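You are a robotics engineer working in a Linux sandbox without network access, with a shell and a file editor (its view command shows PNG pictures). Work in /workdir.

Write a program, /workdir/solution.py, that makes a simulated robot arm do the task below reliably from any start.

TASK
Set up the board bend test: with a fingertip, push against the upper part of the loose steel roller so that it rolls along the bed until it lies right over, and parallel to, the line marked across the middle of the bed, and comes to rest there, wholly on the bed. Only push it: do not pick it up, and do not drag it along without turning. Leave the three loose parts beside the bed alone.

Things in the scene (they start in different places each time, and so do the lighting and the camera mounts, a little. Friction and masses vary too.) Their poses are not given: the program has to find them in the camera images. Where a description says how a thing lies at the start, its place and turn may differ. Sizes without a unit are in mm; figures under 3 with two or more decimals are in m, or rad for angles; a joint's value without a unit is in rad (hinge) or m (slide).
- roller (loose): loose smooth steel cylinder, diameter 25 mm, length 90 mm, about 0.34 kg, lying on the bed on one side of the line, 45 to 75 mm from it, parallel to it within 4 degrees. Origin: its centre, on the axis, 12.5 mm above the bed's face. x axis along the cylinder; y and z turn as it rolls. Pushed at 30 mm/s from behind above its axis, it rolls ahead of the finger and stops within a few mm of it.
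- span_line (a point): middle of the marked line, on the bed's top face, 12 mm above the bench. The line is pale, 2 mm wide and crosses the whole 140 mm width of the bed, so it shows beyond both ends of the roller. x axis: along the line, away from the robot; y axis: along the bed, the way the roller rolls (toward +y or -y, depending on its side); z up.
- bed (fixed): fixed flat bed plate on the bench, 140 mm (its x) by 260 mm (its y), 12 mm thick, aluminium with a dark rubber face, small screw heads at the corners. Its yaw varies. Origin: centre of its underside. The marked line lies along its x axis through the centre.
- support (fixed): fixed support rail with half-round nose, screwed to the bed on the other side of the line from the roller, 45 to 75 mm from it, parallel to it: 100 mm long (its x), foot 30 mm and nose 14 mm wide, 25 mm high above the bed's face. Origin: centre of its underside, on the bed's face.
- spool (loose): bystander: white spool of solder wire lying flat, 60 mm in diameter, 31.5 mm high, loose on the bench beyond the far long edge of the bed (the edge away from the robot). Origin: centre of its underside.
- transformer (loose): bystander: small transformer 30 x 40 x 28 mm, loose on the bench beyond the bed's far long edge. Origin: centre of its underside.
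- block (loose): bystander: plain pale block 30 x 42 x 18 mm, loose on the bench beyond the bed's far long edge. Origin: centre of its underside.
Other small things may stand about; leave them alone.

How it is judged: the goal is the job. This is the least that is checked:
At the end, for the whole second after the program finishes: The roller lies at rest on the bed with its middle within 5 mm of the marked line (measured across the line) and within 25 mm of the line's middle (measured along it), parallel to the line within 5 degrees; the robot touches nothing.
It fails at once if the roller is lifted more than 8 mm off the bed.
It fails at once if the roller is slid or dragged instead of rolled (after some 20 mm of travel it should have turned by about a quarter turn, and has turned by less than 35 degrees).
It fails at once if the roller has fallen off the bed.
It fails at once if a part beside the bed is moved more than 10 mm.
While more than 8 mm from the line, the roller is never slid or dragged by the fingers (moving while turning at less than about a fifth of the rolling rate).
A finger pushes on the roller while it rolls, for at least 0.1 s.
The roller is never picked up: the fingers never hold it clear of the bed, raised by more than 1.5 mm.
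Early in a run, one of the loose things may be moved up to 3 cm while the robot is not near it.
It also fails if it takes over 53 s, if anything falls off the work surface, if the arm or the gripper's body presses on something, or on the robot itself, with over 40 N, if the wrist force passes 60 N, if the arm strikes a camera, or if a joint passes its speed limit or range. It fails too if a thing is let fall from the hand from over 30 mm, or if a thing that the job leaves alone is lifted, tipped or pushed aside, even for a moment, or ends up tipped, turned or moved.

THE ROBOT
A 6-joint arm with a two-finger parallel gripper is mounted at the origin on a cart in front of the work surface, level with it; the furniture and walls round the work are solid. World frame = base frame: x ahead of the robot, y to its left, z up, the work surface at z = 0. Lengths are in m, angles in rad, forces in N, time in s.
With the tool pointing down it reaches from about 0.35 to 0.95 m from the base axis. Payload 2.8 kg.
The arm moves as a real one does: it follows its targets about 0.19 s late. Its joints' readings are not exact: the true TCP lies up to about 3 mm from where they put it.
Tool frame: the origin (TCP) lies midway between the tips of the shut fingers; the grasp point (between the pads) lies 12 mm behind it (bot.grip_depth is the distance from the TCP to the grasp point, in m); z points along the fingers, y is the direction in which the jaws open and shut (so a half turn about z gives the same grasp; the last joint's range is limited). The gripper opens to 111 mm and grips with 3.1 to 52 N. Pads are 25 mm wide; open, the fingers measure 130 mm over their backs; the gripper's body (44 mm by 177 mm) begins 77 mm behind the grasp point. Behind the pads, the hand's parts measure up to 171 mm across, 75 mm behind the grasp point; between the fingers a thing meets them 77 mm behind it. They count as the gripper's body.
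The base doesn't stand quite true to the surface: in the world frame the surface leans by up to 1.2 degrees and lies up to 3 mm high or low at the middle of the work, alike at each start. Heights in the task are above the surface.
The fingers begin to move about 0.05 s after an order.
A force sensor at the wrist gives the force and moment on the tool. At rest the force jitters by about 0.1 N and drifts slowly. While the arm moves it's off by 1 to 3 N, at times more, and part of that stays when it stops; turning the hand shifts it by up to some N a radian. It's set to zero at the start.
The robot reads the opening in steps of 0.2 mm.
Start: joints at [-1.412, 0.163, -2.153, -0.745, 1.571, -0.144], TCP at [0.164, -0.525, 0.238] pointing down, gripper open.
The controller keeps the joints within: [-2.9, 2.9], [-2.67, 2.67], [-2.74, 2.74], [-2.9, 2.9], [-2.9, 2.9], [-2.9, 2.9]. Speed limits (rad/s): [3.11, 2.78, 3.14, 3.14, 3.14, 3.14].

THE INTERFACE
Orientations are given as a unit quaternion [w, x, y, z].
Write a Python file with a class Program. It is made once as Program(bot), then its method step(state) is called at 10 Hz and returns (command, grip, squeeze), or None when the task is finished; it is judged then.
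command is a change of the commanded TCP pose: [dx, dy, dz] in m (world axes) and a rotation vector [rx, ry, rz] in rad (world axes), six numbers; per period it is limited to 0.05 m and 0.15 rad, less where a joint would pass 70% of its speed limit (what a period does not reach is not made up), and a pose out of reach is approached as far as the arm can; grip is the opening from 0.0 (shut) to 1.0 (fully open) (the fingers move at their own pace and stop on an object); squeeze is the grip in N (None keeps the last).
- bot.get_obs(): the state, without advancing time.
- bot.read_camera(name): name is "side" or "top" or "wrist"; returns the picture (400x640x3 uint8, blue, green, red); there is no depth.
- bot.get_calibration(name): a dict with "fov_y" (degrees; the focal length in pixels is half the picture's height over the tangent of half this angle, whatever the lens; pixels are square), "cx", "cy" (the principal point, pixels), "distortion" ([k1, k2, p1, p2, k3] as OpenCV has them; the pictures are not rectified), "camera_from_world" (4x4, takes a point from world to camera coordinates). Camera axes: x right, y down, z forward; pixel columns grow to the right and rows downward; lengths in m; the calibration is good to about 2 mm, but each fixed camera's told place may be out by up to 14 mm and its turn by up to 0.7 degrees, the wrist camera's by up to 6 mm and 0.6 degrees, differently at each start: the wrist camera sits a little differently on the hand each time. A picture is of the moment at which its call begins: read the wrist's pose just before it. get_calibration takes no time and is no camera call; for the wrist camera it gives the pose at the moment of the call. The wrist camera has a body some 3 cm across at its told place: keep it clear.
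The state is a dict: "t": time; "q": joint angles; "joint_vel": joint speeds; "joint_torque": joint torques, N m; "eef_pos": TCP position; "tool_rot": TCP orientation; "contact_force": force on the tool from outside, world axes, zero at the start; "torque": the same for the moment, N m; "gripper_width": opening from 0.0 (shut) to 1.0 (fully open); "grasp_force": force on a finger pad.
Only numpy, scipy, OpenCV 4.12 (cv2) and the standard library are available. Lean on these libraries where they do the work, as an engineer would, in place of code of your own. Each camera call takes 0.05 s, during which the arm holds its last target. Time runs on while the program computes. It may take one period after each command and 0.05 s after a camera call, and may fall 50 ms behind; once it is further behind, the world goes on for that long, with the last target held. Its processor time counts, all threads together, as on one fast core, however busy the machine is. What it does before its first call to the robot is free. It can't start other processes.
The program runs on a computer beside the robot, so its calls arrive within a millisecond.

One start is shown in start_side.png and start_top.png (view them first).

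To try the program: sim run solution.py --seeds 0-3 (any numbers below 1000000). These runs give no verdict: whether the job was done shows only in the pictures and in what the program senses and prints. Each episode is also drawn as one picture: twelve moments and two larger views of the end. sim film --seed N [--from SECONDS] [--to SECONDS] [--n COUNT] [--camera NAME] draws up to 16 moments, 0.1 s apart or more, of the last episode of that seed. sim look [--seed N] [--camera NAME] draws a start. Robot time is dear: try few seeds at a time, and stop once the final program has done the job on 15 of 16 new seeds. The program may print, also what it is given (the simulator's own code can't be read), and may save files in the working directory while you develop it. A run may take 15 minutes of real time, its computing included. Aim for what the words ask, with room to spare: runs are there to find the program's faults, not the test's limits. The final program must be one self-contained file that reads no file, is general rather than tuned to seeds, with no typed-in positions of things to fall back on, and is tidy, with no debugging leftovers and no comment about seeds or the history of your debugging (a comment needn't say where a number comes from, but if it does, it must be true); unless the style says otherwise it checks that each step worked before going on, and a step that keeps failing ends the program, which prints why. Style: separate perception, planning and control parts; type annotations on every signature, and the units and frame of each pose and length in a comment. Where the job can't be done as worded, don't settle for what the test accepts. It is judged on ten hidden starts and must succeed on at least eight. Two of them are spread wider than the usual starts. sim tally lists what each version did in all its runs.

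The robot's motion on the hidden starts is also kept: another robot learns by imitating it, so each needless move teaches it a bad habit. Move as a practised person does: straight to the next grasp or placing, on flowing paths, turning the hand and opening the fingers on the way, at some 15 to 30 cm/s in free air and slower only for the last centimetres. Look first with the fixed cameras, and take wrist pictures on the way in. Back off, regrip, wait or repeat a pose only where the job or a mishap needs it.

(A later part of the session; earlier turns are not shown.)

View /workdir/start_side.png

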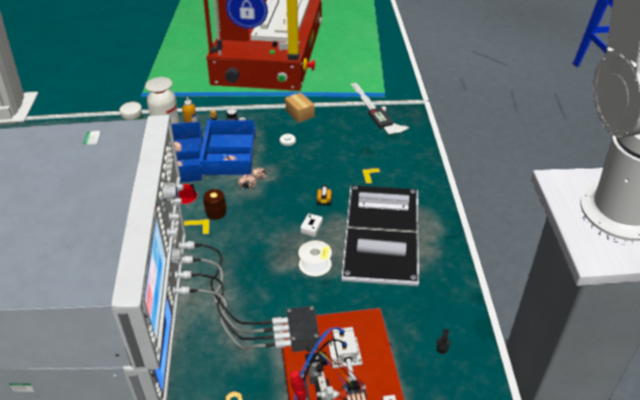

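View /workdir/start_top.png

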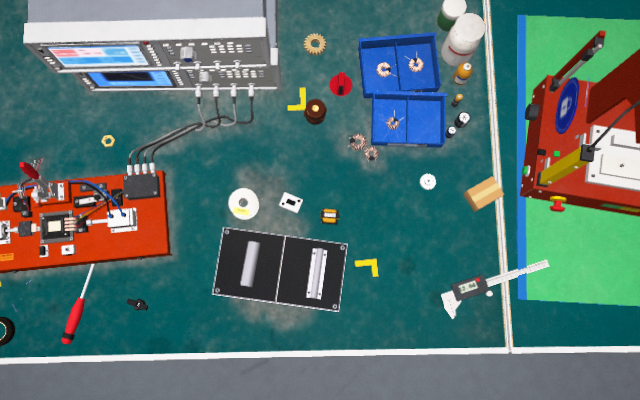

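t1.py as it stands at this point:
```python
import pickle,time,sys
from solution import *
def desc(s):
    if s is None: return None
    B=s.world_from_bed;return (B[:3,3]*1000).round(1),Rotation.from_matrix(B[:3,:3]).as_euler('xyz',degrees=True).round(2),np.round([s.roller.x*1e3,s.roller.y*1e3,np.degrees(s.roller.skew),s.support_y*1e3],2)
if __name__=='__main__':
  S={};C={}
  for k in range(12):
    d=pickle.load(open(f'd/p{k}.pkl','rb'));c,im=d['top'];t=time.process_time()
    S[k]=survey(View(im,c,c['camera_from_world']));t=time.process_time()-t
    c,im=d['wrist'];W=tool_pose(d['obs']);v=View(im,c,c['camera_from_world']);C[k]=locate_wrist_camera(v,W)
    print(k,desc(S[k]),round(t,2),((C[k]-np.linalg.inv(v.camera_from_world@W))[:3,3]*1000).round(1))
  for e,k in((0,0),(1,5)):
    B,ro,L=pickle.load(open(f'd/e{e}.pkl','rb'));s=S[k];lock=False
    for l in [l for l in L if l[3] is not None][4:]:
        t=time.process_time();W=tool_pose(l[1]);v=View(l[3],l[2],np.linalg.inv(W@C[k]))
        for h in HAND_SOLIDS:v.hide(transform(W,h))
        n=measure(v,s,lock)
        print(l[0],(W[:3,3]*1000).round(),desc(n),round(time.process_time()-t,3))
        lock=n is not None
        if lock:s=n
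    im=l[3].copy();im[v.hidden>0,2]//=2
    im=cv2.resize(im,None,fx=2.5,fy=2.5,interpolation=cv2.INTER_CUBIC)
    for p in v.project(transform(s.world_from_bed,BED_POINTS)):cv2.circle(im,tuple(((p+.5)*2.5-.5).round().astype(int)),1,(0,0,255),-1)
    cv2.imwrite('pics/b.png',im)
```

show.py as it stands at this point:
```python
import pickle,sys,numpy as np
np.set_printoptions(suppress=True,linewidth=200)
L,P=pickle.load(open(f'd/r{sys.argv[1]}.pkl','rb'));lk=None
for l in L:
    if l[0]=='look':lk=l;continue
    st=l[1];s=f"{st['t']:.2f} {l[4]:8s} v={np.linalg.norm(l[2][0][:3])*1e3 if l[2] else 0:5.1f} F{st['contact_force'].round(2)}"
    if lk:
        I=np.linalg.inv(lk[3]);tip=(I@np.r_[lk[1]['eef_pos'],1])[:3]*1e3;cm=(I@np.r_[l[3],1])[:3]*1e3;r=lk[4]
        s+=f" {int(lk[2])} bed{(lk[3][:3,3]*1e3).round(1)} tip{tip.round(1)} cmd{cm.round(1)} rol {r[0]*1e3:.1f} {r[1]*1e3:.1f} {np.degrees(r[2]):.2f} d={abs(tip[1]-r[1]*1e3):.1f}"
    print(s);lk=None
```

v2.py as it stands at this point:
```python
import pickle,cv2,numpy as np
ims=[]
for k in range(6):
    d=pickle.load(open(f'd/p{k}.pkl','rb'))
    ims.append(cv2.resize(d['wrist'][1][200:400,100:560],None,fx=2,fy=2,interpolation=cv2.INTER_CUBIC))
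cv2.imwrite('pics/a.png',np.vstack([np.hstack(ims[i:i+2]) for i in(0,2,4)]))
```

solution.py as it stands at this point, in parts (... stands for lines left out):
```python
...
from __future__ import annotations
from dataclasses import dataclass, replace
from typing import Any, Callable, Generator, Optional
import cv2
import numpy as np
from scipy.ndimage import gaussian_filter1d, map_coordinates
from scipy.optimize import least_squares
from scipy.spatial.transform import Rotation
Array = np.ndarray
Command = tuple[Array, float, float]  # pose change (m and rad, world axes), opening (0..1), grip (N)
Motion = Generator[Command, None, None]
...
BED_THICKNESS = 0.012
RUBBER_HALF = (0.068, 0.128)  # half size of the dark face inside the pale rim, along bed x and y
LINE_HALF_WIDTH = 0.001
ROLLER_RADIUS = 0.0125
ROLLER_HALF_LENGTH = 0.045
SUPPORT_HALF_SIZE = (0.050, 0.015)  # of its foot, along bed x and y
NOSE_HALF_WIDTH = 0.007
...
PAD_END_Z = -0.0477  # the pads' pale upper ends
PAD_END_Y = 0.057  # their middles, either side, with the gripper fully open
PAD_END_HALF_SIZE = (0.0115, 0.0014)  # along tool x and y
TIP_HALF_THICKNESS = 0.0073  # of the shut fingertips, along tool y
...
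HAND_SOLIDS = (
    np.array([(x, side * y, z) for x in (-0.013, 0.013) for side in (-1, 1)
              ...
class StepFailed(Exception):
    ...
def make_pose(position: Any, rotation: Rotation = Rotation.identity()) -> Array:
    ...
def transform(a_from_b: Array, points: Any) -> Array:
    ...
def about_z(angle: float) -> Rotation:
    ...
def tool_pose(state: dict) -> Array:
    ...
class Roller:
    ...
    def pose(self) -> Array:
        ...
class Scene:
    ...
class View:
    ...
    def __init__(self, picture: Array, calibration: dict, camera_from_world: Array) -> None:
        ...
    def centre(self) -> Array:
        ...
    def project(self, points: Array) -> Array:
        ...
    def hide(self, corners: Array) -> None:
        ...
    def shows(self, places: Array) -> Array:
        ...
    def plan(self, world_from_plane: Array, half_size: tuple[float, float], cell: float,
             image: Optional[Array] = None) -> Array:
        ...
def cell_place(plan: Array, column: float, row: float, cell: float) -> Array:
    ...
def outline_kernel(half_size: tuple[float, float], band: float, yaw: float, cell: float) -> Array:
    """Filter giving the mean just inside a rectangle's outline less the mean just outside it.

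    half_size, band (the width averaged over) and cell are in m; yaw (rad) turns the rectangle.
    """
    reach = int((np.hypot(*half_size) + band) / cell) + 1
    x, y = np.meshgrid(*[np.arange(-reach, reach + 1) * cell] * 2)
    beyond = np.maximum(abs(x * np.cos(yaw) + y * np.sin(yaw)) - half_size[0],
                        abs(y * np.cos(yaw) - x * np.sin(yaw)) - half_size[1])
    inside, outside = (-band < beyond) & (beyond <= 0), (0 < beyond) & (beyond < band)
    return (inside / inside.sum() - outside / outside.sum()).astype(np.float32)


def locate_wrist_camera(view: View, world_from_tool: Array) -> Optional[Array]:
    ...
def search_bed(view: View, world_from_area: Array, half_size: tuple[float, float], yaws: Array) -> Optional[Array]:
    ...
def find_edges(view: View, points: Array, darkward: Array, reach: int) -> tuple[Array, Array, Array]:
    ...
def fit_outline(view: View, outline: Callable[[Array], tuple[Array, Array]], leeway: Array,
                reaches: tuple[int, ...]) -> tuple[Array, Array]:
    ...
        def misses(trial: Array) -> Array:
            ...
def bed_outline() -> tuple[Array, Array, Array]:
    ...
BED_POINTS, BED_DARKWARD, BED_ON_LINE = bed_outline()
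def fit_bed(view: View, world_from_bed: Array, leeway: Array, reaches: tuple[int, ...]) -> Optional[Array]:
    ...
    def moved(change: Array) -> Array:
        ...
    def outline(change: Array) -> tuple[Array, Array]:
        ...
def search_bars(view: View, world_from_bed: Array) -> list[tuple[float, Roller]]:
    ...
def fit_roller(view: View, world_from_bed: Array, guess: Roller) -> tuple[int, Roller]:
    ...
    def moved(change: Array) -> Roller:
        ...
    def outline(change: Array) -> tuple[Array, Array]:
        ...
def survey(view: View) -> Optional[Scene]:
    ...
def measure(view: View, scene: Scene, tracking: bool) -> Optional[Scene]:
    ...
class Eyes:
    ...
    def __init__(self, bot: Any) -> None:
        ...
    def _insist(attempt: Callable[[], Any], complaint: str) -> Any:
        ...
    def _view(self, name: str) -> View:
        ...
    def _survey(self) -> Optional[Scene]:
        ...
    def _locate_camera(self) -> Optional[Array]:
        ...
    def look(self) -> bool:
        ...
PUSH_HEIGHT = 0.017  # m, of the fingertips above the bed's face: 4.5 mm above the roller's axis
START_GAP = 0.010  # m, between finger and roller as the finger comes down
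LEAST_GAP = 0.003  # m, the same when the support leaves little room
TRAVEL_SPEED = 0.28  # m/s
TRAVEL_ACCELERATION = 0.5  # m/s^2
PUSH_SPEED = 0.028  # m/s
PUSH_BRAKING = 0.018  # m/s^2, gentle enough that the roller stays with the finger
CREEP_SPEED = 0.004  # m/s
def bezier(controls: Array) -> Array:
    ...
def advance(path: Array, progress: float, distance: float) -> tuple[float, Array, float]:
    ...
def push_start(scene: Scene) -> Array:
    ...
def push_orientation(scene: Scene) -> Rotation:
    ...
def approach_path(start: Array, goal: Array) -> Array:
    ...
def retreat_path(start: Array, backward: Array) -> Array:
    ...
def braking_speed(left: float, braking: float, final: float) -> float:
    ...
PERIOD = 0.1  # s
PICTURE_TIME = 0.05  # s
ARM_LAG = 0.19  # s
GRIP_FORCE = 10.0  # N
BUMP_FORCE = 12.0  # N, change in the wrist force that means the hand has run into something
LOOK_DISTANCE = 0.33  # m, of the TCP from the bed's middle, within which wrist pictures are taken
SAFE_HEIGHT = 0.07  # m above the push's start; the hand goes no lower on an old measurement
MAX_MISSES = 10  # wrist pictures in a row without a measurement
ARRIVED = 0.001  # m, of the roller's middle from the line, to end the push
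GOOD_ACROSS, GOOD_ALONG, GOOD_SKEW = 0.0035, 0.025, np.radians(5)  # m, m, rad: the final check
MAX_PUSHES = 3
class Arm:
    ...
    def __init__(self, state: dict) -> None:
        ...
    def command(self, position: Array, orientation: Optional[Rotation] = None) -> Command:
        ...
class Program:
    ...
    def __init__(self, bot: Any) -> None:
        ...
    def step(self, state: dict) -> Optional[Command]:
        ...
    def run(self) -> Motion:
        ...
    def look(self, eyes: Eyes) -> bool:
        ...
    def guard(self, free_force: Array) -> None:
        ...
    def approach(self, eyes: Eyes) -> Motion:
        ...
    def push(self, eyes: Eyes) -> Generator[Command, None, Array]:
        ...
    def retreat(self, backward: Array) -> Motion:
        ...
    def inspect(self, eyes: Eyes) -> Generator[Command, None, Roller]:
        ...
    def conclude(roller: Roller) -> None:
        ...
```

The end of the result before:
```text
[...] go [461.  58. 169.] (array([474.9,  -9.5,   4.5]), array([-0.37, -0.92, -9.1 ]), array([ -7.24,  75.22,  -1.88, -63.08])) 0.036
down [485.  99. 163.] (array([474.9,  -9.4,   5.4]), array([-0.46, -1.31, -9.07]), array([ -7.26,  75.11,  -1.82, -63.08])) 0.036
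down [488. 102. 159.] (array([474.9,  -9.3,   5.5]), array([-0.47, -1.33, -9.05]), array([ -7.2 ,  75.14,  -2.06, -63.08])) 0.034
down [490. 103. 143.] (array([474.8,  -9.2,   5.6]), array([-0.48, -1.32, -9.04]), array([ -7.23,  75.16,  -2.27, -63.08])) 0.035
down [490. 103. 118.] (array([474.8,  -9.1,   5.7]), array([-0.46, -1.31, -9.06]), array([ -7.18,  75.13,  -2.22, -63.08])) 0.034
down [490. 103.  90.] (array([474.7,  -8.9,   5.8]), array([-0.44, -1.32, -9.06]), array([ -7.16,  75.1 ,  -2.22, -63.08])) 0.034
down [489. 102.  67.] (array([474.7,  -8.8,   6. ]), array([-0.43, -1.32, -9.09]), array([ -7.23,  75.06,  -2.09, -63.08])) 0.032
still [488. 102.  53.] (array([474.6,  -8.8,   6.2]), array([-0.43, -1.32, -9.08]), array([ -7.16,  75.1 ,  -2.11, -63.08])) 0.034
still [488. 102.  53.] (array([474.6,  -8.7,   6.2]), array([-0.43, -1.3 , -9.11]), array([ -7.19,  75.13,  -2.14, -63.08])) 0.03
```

```bash
cd /workdir; python3 - <<'E'
s=open('solution.py').read()
s=s.replace('''    inside, outside = (-band < beyond) & (beyond <= 0), (0 < beyond) & (beyond < band)
''','''    inside, outside = (np.clip((band / 2 - abs(beyond + shift)) / cell + 0.5, 0, 1) for shift in (band / 2, -band / 2))
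''')
open('solution.py','w').write(s)
E
OMP_NUM_THREADS=1 python3 t1.py | head -12
cat > touch_tail.py <<'E'
_op=Program.push
def _push(self,eyes):
    p0=self.arm.position.copy()
    for i in range(4):
        eyes.look();yield self.arm.command(p0)
    f0=self.state['contact_force'][2]
    for i in range(60):
        eyes.look()
        if self.state['contact_force'][2]-f0>4:break
        yield self.arm.command(self.arm.position-[0,0,.002 if i<4 else .0006])
    for i in range(8):
        eyes.look();yield self.arm.command(self.arm.position+(p0-self.arm.position)*.5)
    return (yield from _op(self,eyes))
Program.push=_push
E
cat solution.py dbg_tail.py touch_tail.py > dev.py; sim run dev.py --seeds 0-0; python3 show.py 0
```

```text
0 (array([590., -25.,  12.]), array([  0.,   0., -20.]), array([  0.25, -47.55,  -3.27,  72.48])) 0.28 [ 3.6 -1.7  2.2]
1 (array([526.5,  65.2,  12. ]), array([ 0.,  0., 18.]), array([  1.99, -59.64,   0.06,  47.52])) 0.27 [2.5 4.3 1.5]
2 (array([434.5, -45. ,  12. ]), array([0., 0., 3.]), array([  0.5 , -64.5 ,   0.  ,  46.32])) 0.27 [-0.3  0.1  3.2]
3 (array([560., -75.,  12.]), array([  0.,   0., -17.]), array([  2.31, -52.59,  -1.72,  64.68])) 0.27 [ 4.7 -0.7  0. ]
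4 (array([510., -75.,  12.]), array([  0.,   0., -18.]), array([  1.91, -64.  ,   0.  ,  59.51])) 0.27 [-0.5  0.1 -4.4]
5 (array([475.,  -5.,  12.]), array([ 0.,  0., -9.]), array([ -5.07,  73.45,  -1.8 , -63.08])) 0.27 [-3.7 -1.3 -2.3]
6 (array([445., -65.,  12.]), array([ 0.,  0., -6.]), array([  0.41,  46.55,   3.15, -57.45])) 0.27 [ 0.1 -1.6  4.8]
7 (array([570.,  55.,  12.]), array([  0.,   0., -12.]), array([ -0.36, -50.92,  -0.5 ,  55.66])) 0.27 [0.3 1.8 2. ]
8 (array([549. ,  49.9,  12. ]), array([ 0.,  0., 12.]), array([ -6.09,  58.05,  -2.16, -64.64])) 0.27 [1.5 2.3 2. ]
9 (array([535., -25.,  12.]), array([ 0.,  0., 12.]), array([ -5.78,  59.83,  -4.03, -45.51])) 0.27 [ 0.1 -2.2  2.2]
10 (array([ 475., -105.,   12.]), array([  0.,   0., -18.]), array([  7.8 ,  63.53,  -0.28, -46.52])) 0.27 [ 4.9 -1.6 -1. ]
11 (array([515., -25.,  12.]), array([  0.,   0., -15.]), array([  2.2 , -70.31,  -0.45,  73.62])) 0.27 [ 3.8  4.1 -2.3]
seed 0: ran (12.04 s, 0.14 s of it while the program computed)
  peaks (forces smoothed over 0.04 s; joint_speed as a share of its limit): {'wrist_N': 29.44, 'joint_speed': 0.19}
  printed:
    Stopped: the hand ran into something.
    log 0
seed 0 drawn, picture: /workdir/pics/film_15_0.png
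1 run
0.00 approach v=  5.0 F[0. 0. 0.]
0.34 approach v= 10.0 F[-0.08  0.05  0.12]
0.44 approach v= 15.0 F[-0.51 -0.84  1.28]
0.54 approach v= 20.0 F[-1.09 -0.34 -1.64]
0.64 approach v= 25.0 F[-0.91  1.28  0.38]
0.74 approach v= 28.0 F[-3.01 -1.26 -0.12]
0.84 approach v= 28.0 F[-0.73 -1.27  0.18]
0.94 approach v= 28.0 F[-1.34 -1.78 -1.39]
1.04 approach v= 28.0 F[0.26 1.05 0.86]
1.14 approach v= 28.0 F[0.09 1.09 0.25]
1.24 approach v= 28.0 F[-1.61  1.23 -0.3 ]
1.34 approach v= 28.0 F[-1.38  0.97 -2.6 ]
1.44 approach v= 28.0 F[-0.21 -1.9  -0.34]
1.54 approach v= 28.0 F[-1.14  1.7   0.05]
1.64 approach v= 28.0 F[0.39 0.2  2.89]
1.74 approach v= 28.0 F[0.01 0.59 0.27]
1.84 approach v= 28.0 F[ 0.16 -0.15 -0.34]
1.94 approach v= 40.6 F[ 1.85 -0.4  -0.43] 1 bed[581.1 -24.6   7.7] tip[ -80.7 -281.9  176.2] cmd[ -49.3 -201.2  144.5] rol 0.1 -47.1 -3.44 d=234.8
2.09 approach v= 41.2 F[-0.72  0.04 -0.46] 1 bed[580.9 -24.8   7.6] tip[ -69.8 -246.5  163.4] cmd[ -36.  -165.8  127.8] rol 0.0 -47.3 -3.26 d=199.3
2.24 approach v= 41.6 F[-0.29 -1.28  0.33] 1 bed[580.8 -24.9   7.3] tip[ -56.6 -213.3  152.1] cmd[ -22.7 -131.8  107.7] rol 0.2 -47.2 -3.22 d=166.1
2.39 approach v= 33.3 F[-1.53 -1.19 -1.06] 1 bed[580.7 -25.4   7.4] tip[ -43.6 -179.4  134.9] cmd[ -12.9 -107.7   86.2] rol 0.4 -47.4 -3.34 d=132.0
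2.54 approach v= 26.8 F[-2.99 -0.29  0.21] 1 bed[580.7 -25.6   7.3] tip[ -30.5 -145.4  116.6] cmd[ -6.5 -91.2  66.1] rol 0.3 -47.4 -3.41 d=98.0
2.69 approach v= 20.1 F[-1.17  0.17 -0.59] 1 bed[580.7 -25.8   7.4] tip[ -20.1 -117.5   96.3] cmd[ -3.1 -82.4  48.1] rol 0.2 -47.6 -3.34 d=69.9
2.84 approach v= 13.8 F[-0.54 -0.12 -0.01] 1 bed[580.7 -26.    7.7] tip[-12.8 -97.7  75.7] cmd[ -1.8 -78.8  34.4] rol 0.5 -47.7 -3.33 d=50.0
2.99 approach v=  8.5 F[-0.7  -1.33 -0.11] 1 bed[580.8 -26.2   7.7] tip[ -8.6 -85.7  57.2] cmd[ -1.5 -77.6  26. ] rol 0.3 -47.7 -3.45 d=37.9
3.14 approach v=  4.9 F[-0.57  0.   -0.14] 1 bed[580.8 -26.3   7.8] tip[ -6.2 -79.8  42.1] cmd[ -1.8 -77.4  20.9] rol -0.2 -47.8 -3.49 d=32.0
3.29 approach v=  4.0 F[-0.33 -0.1  -0.38] 1 bed[580.9 -26.3   7.8] tip[ -3.4 -78.1  31.2] cmd[ -2.1 -77.4  16.9] rol -0.2 -47.7 -3.68 d=30.4
3.44 _push    v=  0.0 F[-0.78 -0.05  0.23] 1 bed[580.9 -26.3   7.8] tip[ -2.5 -77.8  23.9] cmd[ -2.1 -77.4  16.9] rol -0.3 -47.7 -3.80 d=30.1
3.59 _push    v=  0.0 F[-0.85  0.4  -0.18] 1 bed[580.8 -26.4   7.9] tip[ -2.  -77.7  19.6] cmd[ -2.1 -77.3  16.9] rol -0.4 -47.8 -3.55 d=29.9
3.74 _push    v=  0.0 F[-0.74 -0.25 -0.27] 1 bed[580.9 -26.4   7.9] tip[ -2.1 -77.7  17.8] cmd[ -2.1 -77.3  16.8] rol -0.4 -47.9 -3.42 d=29.8
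3.89 _push    v=  0.0 F[-0.52 -0.06 -0.34] 1 bed[580.9 -26.4   7.9] tip[ -1.7 -77.6  18. ] cmd[ -2.1 -77.3  16.8] rol 2.3 -47.8 -3.70 d=29.8
4.04 _push    v=  2.0 F[-0.53  0.05 -0.05] 1 bed[580.9 -26.4   7.9] tip[ -1.6 -77.6  18. ] cmd[ -2.1 -77.3  14.9] rol -0.4 -47.8 -3.49 d=29.8
4.19 _push    v=  2.0 F[-0.64 -0.33  0.01] 1 bed[580.9 -26.4   7.9] tip[ -1.6 -77.6  17.9] cmd[ -2.2 -77.3  12.9] rol -0.4 -47.8 -3.55 d=29.8
4.34 _push    v=  2.0 F[-0.83 -0.25 -0.53] 1 bed[580.9 -26.4   7.9] tip[ -1.9 -77.6  16. ] cmd[ -2.2 -77.3  10.9] rol -0.4 -47.8 -3.64 d=29.8
4.49 _push    v=  2.0 F[-0.58  0.3  -0.38] 1 bed[580.9 -26.4   7.9] tip[ -2.1 -77.6  13.8] cmd[ -2.2 -77.4   8.9] rol 5.3 -47.9 -3.37 d=29.7
4.64 _push    v=  0.6 F[-0.22 -0.15  0.01] 1 bed[580.9 -26.5   8. ] tip[ -2.1 -77.6  12. ] cmd[ -2.3 -77.3   8.2] rol 5.5 -48.0 -3.26 d=29.6
4.79 _push    v=  0.6 F[-0.75 -0.28 -0.22] 1 bed[580.8 -26.4   7.9] tip[ -2.1 -77.6  10.1] cmd[ -2.2 -77.3   7.7] rol -0.4 -47.8 -3.64 d=29.8
4.94 _push    v=  0.6 F[-0.34  0.04  0.12] 1 bed[580.9 -26.4   7.9] tip[ -2.2 -77.6   8.9] cmd[ -2.2 -77.3   7.1] rol -0.3 -47.7 -3.55 d=29.9
5.09 _push    v=  0.6 F[-0.63  0.04 -0.27] 1 bed[580.9 -26.5   7.9] tip[ -2.1 -77.6   8.5] cmd[ -2.4 -77.3   6.4] rol -0.4 -47.9 -3.56 d=29.7
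5.24 _push    v=  0.6 F[-0.66 -0.39  0.15] 1 bed[580.9 -26.4   7.9] tip[ -2.  -77.6   7.9] cmd[ -2.2 -77.3   5.8] rol -0.3 -47.9 -3.42 d=29.7
5.39 _push    v=  0.6 F[-0.82  0.14 -0.13] 1 bed[580.9 -26.5   8. ] tip[ -2.1 -77.6   7.2] cmd[ -2.3 -77.3   5.2] rol -0.4 -47.8 -3.52 d=29.8
5.54 _push    v=  0.6 F[-0.5  -0.27 -0.06] 1 bed[580.9 -26.4   7.9] tip[ -2.1 -77.6   6.6] cmd[ -2.3 -77.4   4.6] rol -0.4 -47.7 -3.62 d=29.9
5.69 _push    v=  0.6 F[-0.59 -0.18  0.19] 1 bed[580.9 -26.5   8. ] tip[ -2.1 -77.6   6. ] cmd[ -2.3 -77.3   4. ] rol -0.3 -47.7 -3.71 d=29.9
5.84 _push    v=  0.6 F[-0.16 -0.29 -0.17] 1 bed[580.8 -26.4   7.9] tip[ -2.1 -77.7   5.4] cmd[ -2.3 -77.4   3.4] rol -0.3 -47.8 -3.81 d=29.9
5.99 _push    v=  0.6 F[-0.18  0.31 -0.12] 1 bed[580.9 -26.5   8. ] tip[ -2.1 -77.8   4.8] cmd[ -2.3 -77.3   2.8] rol -0.3 -47.7 -3.62 d=30.1
6.14 _push    v=  0.6 F[-0.62  0.11 -0.06] 1 bed[580.9 -26.4   8. ] tip[ -2.1 -77.8   4.2] cmd[ -2.3 -77.4   2.2] rol -0.3 -47.8 -3.67 d=30.0
6.29 _push    v=  0.6 F[-0.67 -0.38 -0.08] 1 bed[580.9 -26.5   8. ] tip[ -2.2 -77.8   3.6] cmd[ -2.4 -77.3   1.6] rol -0.3 -47.8 -3.61 d=30.0
6.44 _push    v=  0.6 F[-0.57  0.15 -0.25] 1 bed[580.9 -26.5   8. ] tip[ -2.2 -77.8   3. ] cmd[ -2.4 -77.4   1. ] rol -0.4 -47.8 -3.50 d=30.0
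6.59 _push    v=  0.6 F[-0.53  0.08 -0.26] 1 bed[581.  -26.5   7.9] tip[ -2.2 -77.8   2.4] cmd[ -2.4 -77.4   0.5] rol -0.3 -47.7 -3.58 d=30.2
6.74 _push    v=  0.6 F[-0.54  0.21  0.03] 1 bed[580.9 -26.5   7.9] tip[ -2.2 -77.8   1.8] cmd[ -2.4 -77.3  -0.2] rol 2.7 -47.9 -3.59 d=29.9
6.89 _push    v=  0.6 F[-0.5  -0.02  0.46] 1 bed[580.9 -26.5   7.9] tip[ -2.2 -77.8   1.2] cmd[ -2.4 -77.4  -0.7] rol -0.3 -47.7 -3.80 d=30.1
7.04 _push    v=  8.8 F[-6.47  1.91  8.21] 1 bed[580.9 -26.5   7.9] tip[ -2.1 -77.8   0.7] cmd[ -2.2 -77.3   8.1] rol -0.3 -47.8 -3.54 d=30.0
7.24 _push    v=  4.4 F[-19.35   5.66  22.58] 1 bed[580.9 -26.5   7.9] tip[ -2.  -77.8   0.7] cmd[ -2.1 -77.3  12.5] rol -0.3 -47.7 -3.76 d=30.2
7.39 _push    v=  2.2 F[-0.81  0.22  0.57] 1 bed[580.9 -26.5   7.9] tip[ -1.5 -77.8   2.8] cmd[ -2.1 -77.3  14.7] rol -0.3 -47.8 -3.49 d=30.0
7.54 _push    v=  1.1 F[-0.07  0.87 -0.25] 1 bed[580.9 -26.5   7.9] tip[  0.4 -77.7  10.5] cmd[ -2.2 -77.2  15.8] rol -0.3 -47.8 -3.66 d=29.9
7.69 _push    v=  0.5 F[-0.45  0.37  0.24] 1 bed[580.9 -26.4   7.9] tip[  1.5 -77.7  16. ] cmd[ -2.2 -77.3  16.3] rol -0.4 -47.6 -3.35 d=30.1
7.84 _push    v=  0.3 F[-0.15  0.15 -0.04] 1 bed[580.9 -26.4   7.9] tip[ -0.7 -77.7  16.3] cmd[ -2.2 -77.3  16.6] rol -0.4 -47.8 -3.71 d=29.9
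7.99 _push    v=  0.1 F[-0.61 -0.3  -0.26] 1 bed[580.8 -26.4   7.9] tip[ -1.4 -77.7  16.6] cmd[ -2.  -77.3  16.8] rol -0.4 -47.7 -3.74 d=30.0
8.14 _push    v=  0.1 F[-0.4  -0.01  0.1 ] 1 bed[580.9 -26.4   7.9] tip[ -1.7 -77.7  17. ] cmd[ -2.1 -77.3  16.8] rol -0.4 -47.8 -3.60 d=29.9
8.29 _push    v=  4.2 F[-0.26  0.11 -0.22] 1 bed[580.9 -26.4   7.9] tip[ -1.8 -77.7  17.2] cmd[ -1.8 -73.1  16.9] rol -0.3 -47.5 -3.33 d=30.2
8.44 _push    v=  4.2 F[-0.82 -0.46 -0.  ] 1 bed[580.8 -26.4   7.9] tip[ -1.8 -77.7  17.3] cmd[ -1.5 -68.9  16.9] rol -0.3 -47.8 -3.64 d=29.9
8.59 _push    v=  4.2 F[-0.45 -0.22 -0.54] 1 bed[580.9 -26.4   7.9] tip[ -2.8 -74.9  16.9] cmd[ -1.3 -64.7  17. ] rol -0.4 -47.9 -3.47 d=27.0
8.74 _push    v=  4.2 F[ 0.01 -0.2   0.21] 0 bed[580.9 -26.4   7.9] tip[ -4.  -70.8  16.4] cmd[ -1.  -60.5  17. ] rol -0.4 -47.9 -3.47 d=22.9
8.89 _push    v=  0.0 F[-1.05 -0.77 -0.13] 0 bed[580.9 -26.4   7.9] tip[ -3.8 -66.6  16.6] cmd[ -1.  -60.5  17. ] rol -0.4 -47.9 -3.47 d=18.7
9.04 _push    v=  4.2 F[-1.18 -0.56  0.83] 1 bed[580.9 -26.5   7.7] tip[ -1.8 -62.4  17.7] cmd[ -0.8 -56.3  17.1] rol -0.3 -45.6 -3.28 d=16.7
9.19 _push    v=  4.2 F[-1.03 -1.01  0.31] 1 bed[580.9 -26.5   7.8] tip[ -1.1 -60.8  18. ] cmd[ -0.5 -52.1  17. ] rol -0.2 -44.4 -3.27 d=16.4
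9.34 _push    v=  4.2 F[-0.55 -0.23  0.6 ] 0 bed[580.9 -26.5   7.8] tip[ -0.4 -57.9  18.3] cmd[ -0.2 -47.9  17. ] rol -0.2 -44.4 -3.27 d=13.5
9.49 _push    v=  4.2 F[-0.55 -2.73  3.21] 1 bed[581.  -26.5   7.6] tip[  0.2 -53.8  19. ] cmd[ -0.1 -43.7  17.1] rol -0.1 -40.3 -3.22 d=13.5
9.64 _push    v=  4.2 F[ 0.27 -1.25  0.66] 0 bed[581.  -26.5   7.6] tip[  0.4 -49.5  19.1] cmd[  0.2 -39.5  17.1] rol -0.1 -40.3 -3.22 d=9.2
9.79 _push    v=  0.0 F[-1.14 -0.27 -0.69] 0 bed[581.  -26.5   7.6] tip[  1.2 -45.3  19.6] cmd[  0.2 -39.5  17.1] rol -0.1 -40.3 -3.22 d=5.1
9.94 _push    v=  4.2 F[-0.69  0.17  0.19] 1 bed[580.9 -26.5   7.5] tip[  1.2 -41.1  19.7] cmd[  0.5 -35.3  17.1] rol 0.8 -26.2 -3.22 d=14.9
10.09 _push    v=  3.9 F[-0.49 -0.78  1.22] 1 bed[581.  -26.6   7.6] tip[  0.7 -39.6  18.5] cmd[  0.7 -31.3  17. ] rol 0.8 -25.7 -3.23 d=14.0
10.24 retreat  v=  5.0 F[-11.09  -6.06  18.78]
10.34 retreat  v= 10.0 F[-0.41 -0.79  0.56]
10.44 retreat  v= 15.0 F[-0.85  0.41  0.48]
10.54 retreat  v= 15.9 F[ 0.47 -0.56 -0.59]
10.64 retreat  v=  9.1 F[ 0.34 -2.48 -0.4 ]
10.74          v=  0.0 F[ 0.35 -1.45  0.7 ]
```

```bash
cd /workdir; cat > fr.py <<'E'
import pickle,sys,numpy as np,cv2
L,P=pickle.load(open(f'd/r{sys.argv[1]}.pkl','rb'))
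I=[p for p in P if p[0]=='wrist' and float(sys.argv[2])<=p[1]['t']<=float(sys.argv[3])]
I=[I[i] for i in np.linspace(0,len(I)-1,12).round().astype(int)]
ims=[cv2.putText(cv2.resize(p[3][130:350,240:430],None,fx=2.5,fy=2.5,interpolation=cv2.INTER_CUBIC),f"{p[1]['t']:.2f} w{p[1]['gripper_width']:.3f}",(5,20),0,.7,(0,255,255),2) for p in I]
cv2.imwrite('pics/a.png',np.vstack([np.hstack(ims[i:i+4]) for i in(0,4,8)]))
E
python3 fr.py 0 8.4 10.2
```

View /workdir/pics/a.png

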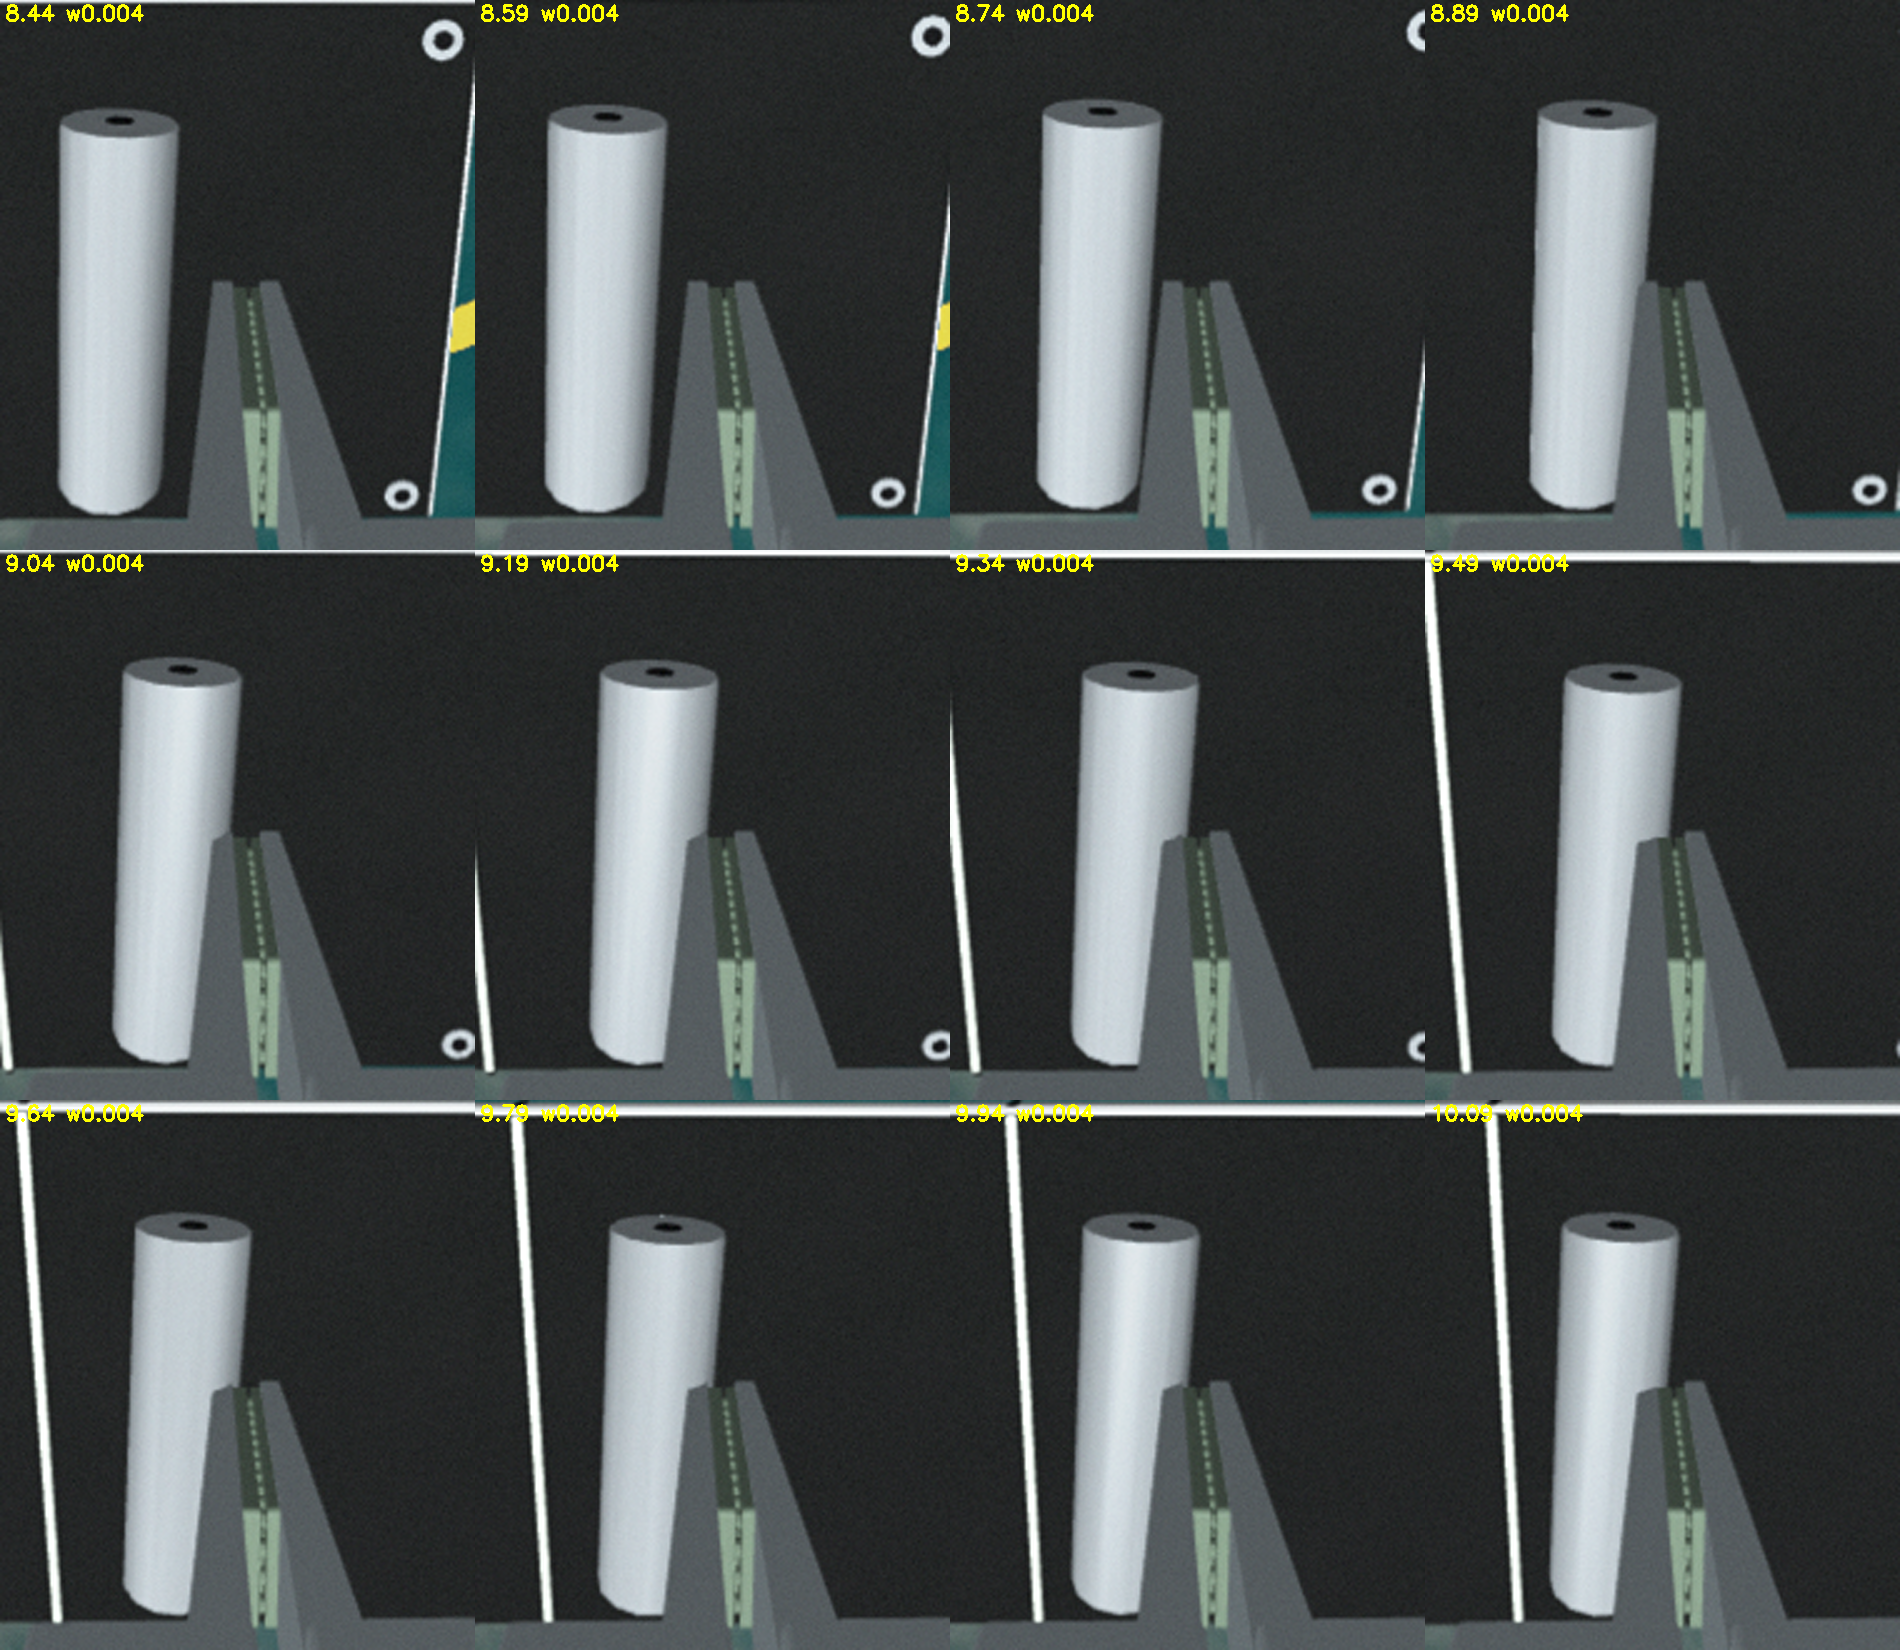

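```bash
cd /workdir; cat > t3.py <<'E'
import pickle,sys
import solution as so
from solution import *
np.set_printoptions(suppress=True,linewidth=220)
L,P=pickle.load(open(f'd/r{sys.argv[1]}.pkl','rb'))
K=[l for l in L if l[0]=='look'];P=P[-len(K):]
of=so.fit_outline
def fo(v,o,l,r):
    a,m=of(v,o,l,r);print('   ',(a*1e3).round(1),''.join('#' if x else '.' for x in m));return a,m
so.fit_outline=fo
for i,(k,p) in enumerate(zip(K,P)):
    if not float(sys.argv[2])<=k[1]['t']<=float(sys.argv[3]):continue
    W=tool_pose(k[1]);v=View(p[3],p[2],np.linalg.inv(W@k[6]))
    for h in HAND_SOLIDS:v.hide(transform(W,h))
    q=K[i-1];print(k[1]['t'],k[2]);print(measure(v,Scene(q[3],Roller(*q[4]),q[5]),q[2]) is not None)
E
python3 t3.py 0 8.5 9.7;python3 t3.py 0 4.4 4.6
```

```text
8.5917 True
    [ 0.  -0.  -0.   0.1  0.1 -0.2] ..............###########..###.###########################################################################..############............########################
    [-0.1 -0.1  3.2] ..#.###....#.#...#..........############################
    [ 5.  -0.7 -3.4] ..#####.....##.#..##........############################
True
8.7417 False
    [ 0.1 -0.1 -0.   0.  -0.1 -0. ] ..............###########..###############################################################################..#############...........########################
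    [-0.  -0.2  1.9] ............................############################
    [ 5.  -0.9 -1.1] ............................############################
False
8.8917 False
    [ 0.  -0.  -0.  -0.1  0.2 -0.2] ...............##########..################################################################################.################........########################
    [ 0.  -0.1  3. ] ............................############################
    [ 4.4 -1.1  8.1] ............................############################
False
9.0417 True
    [ 0.1 -0.1 -0.1  0.6 -0.2 -0. ] ...............##########..###.#######################.####################################################.###################.....########################
    [0.1 2.3 3.2] ...............#########....############################
    [ 3.7 -1.3 27. ] ...............#########....############################
True
9.1917 True
    [-0.1  0.   0.  -0.1  0.4 -0.1] ...............##########..###.#######################.##########################################################################....#######################
    [0.1 1.2 0.3] ...............#########....############################
    [ 3.6 -1.2 27.4] ...............#########....############################
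True
9.3417 False
    [ 0.1 -0.  -0.1  0.4 -0.2  0.2] ................#########..###.#######################.############################################################################..#######################
    [ 0.   1.4 -0.4] ..................#.........############################
    [ 3.  -1.6 28.1] ............................############################
False
9.4917 True
    [ 0.1 -0.  -0.1  0.8  0.1  0. ] ................#########.####.#######################.#############################################################################.#######################
    [0.1 4.1 0.9] ................########....############################
    [ 2.2 -1.8 40. ] ................########....############################
True
9.6417 False
    [ 0.  -0.  -0.   0.2 -0.1 -0.2] .................########.####.#######################.#############################################################################.#######################
    [ 0.4  5.1 -1.3] ............................############################
    [ 2.2 -1.7 34.7] ............................############################
False
4.4917 True
    [-0.   0.  -0.  -0.2 -0.2  0.1] .............############..###.##########################################################################...#########...............########################
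    [ 0.  -0.1  0.1] ####################..#.....############################
    [10.9 -0.8 -3. ] #######################.....#######################.####
True
```

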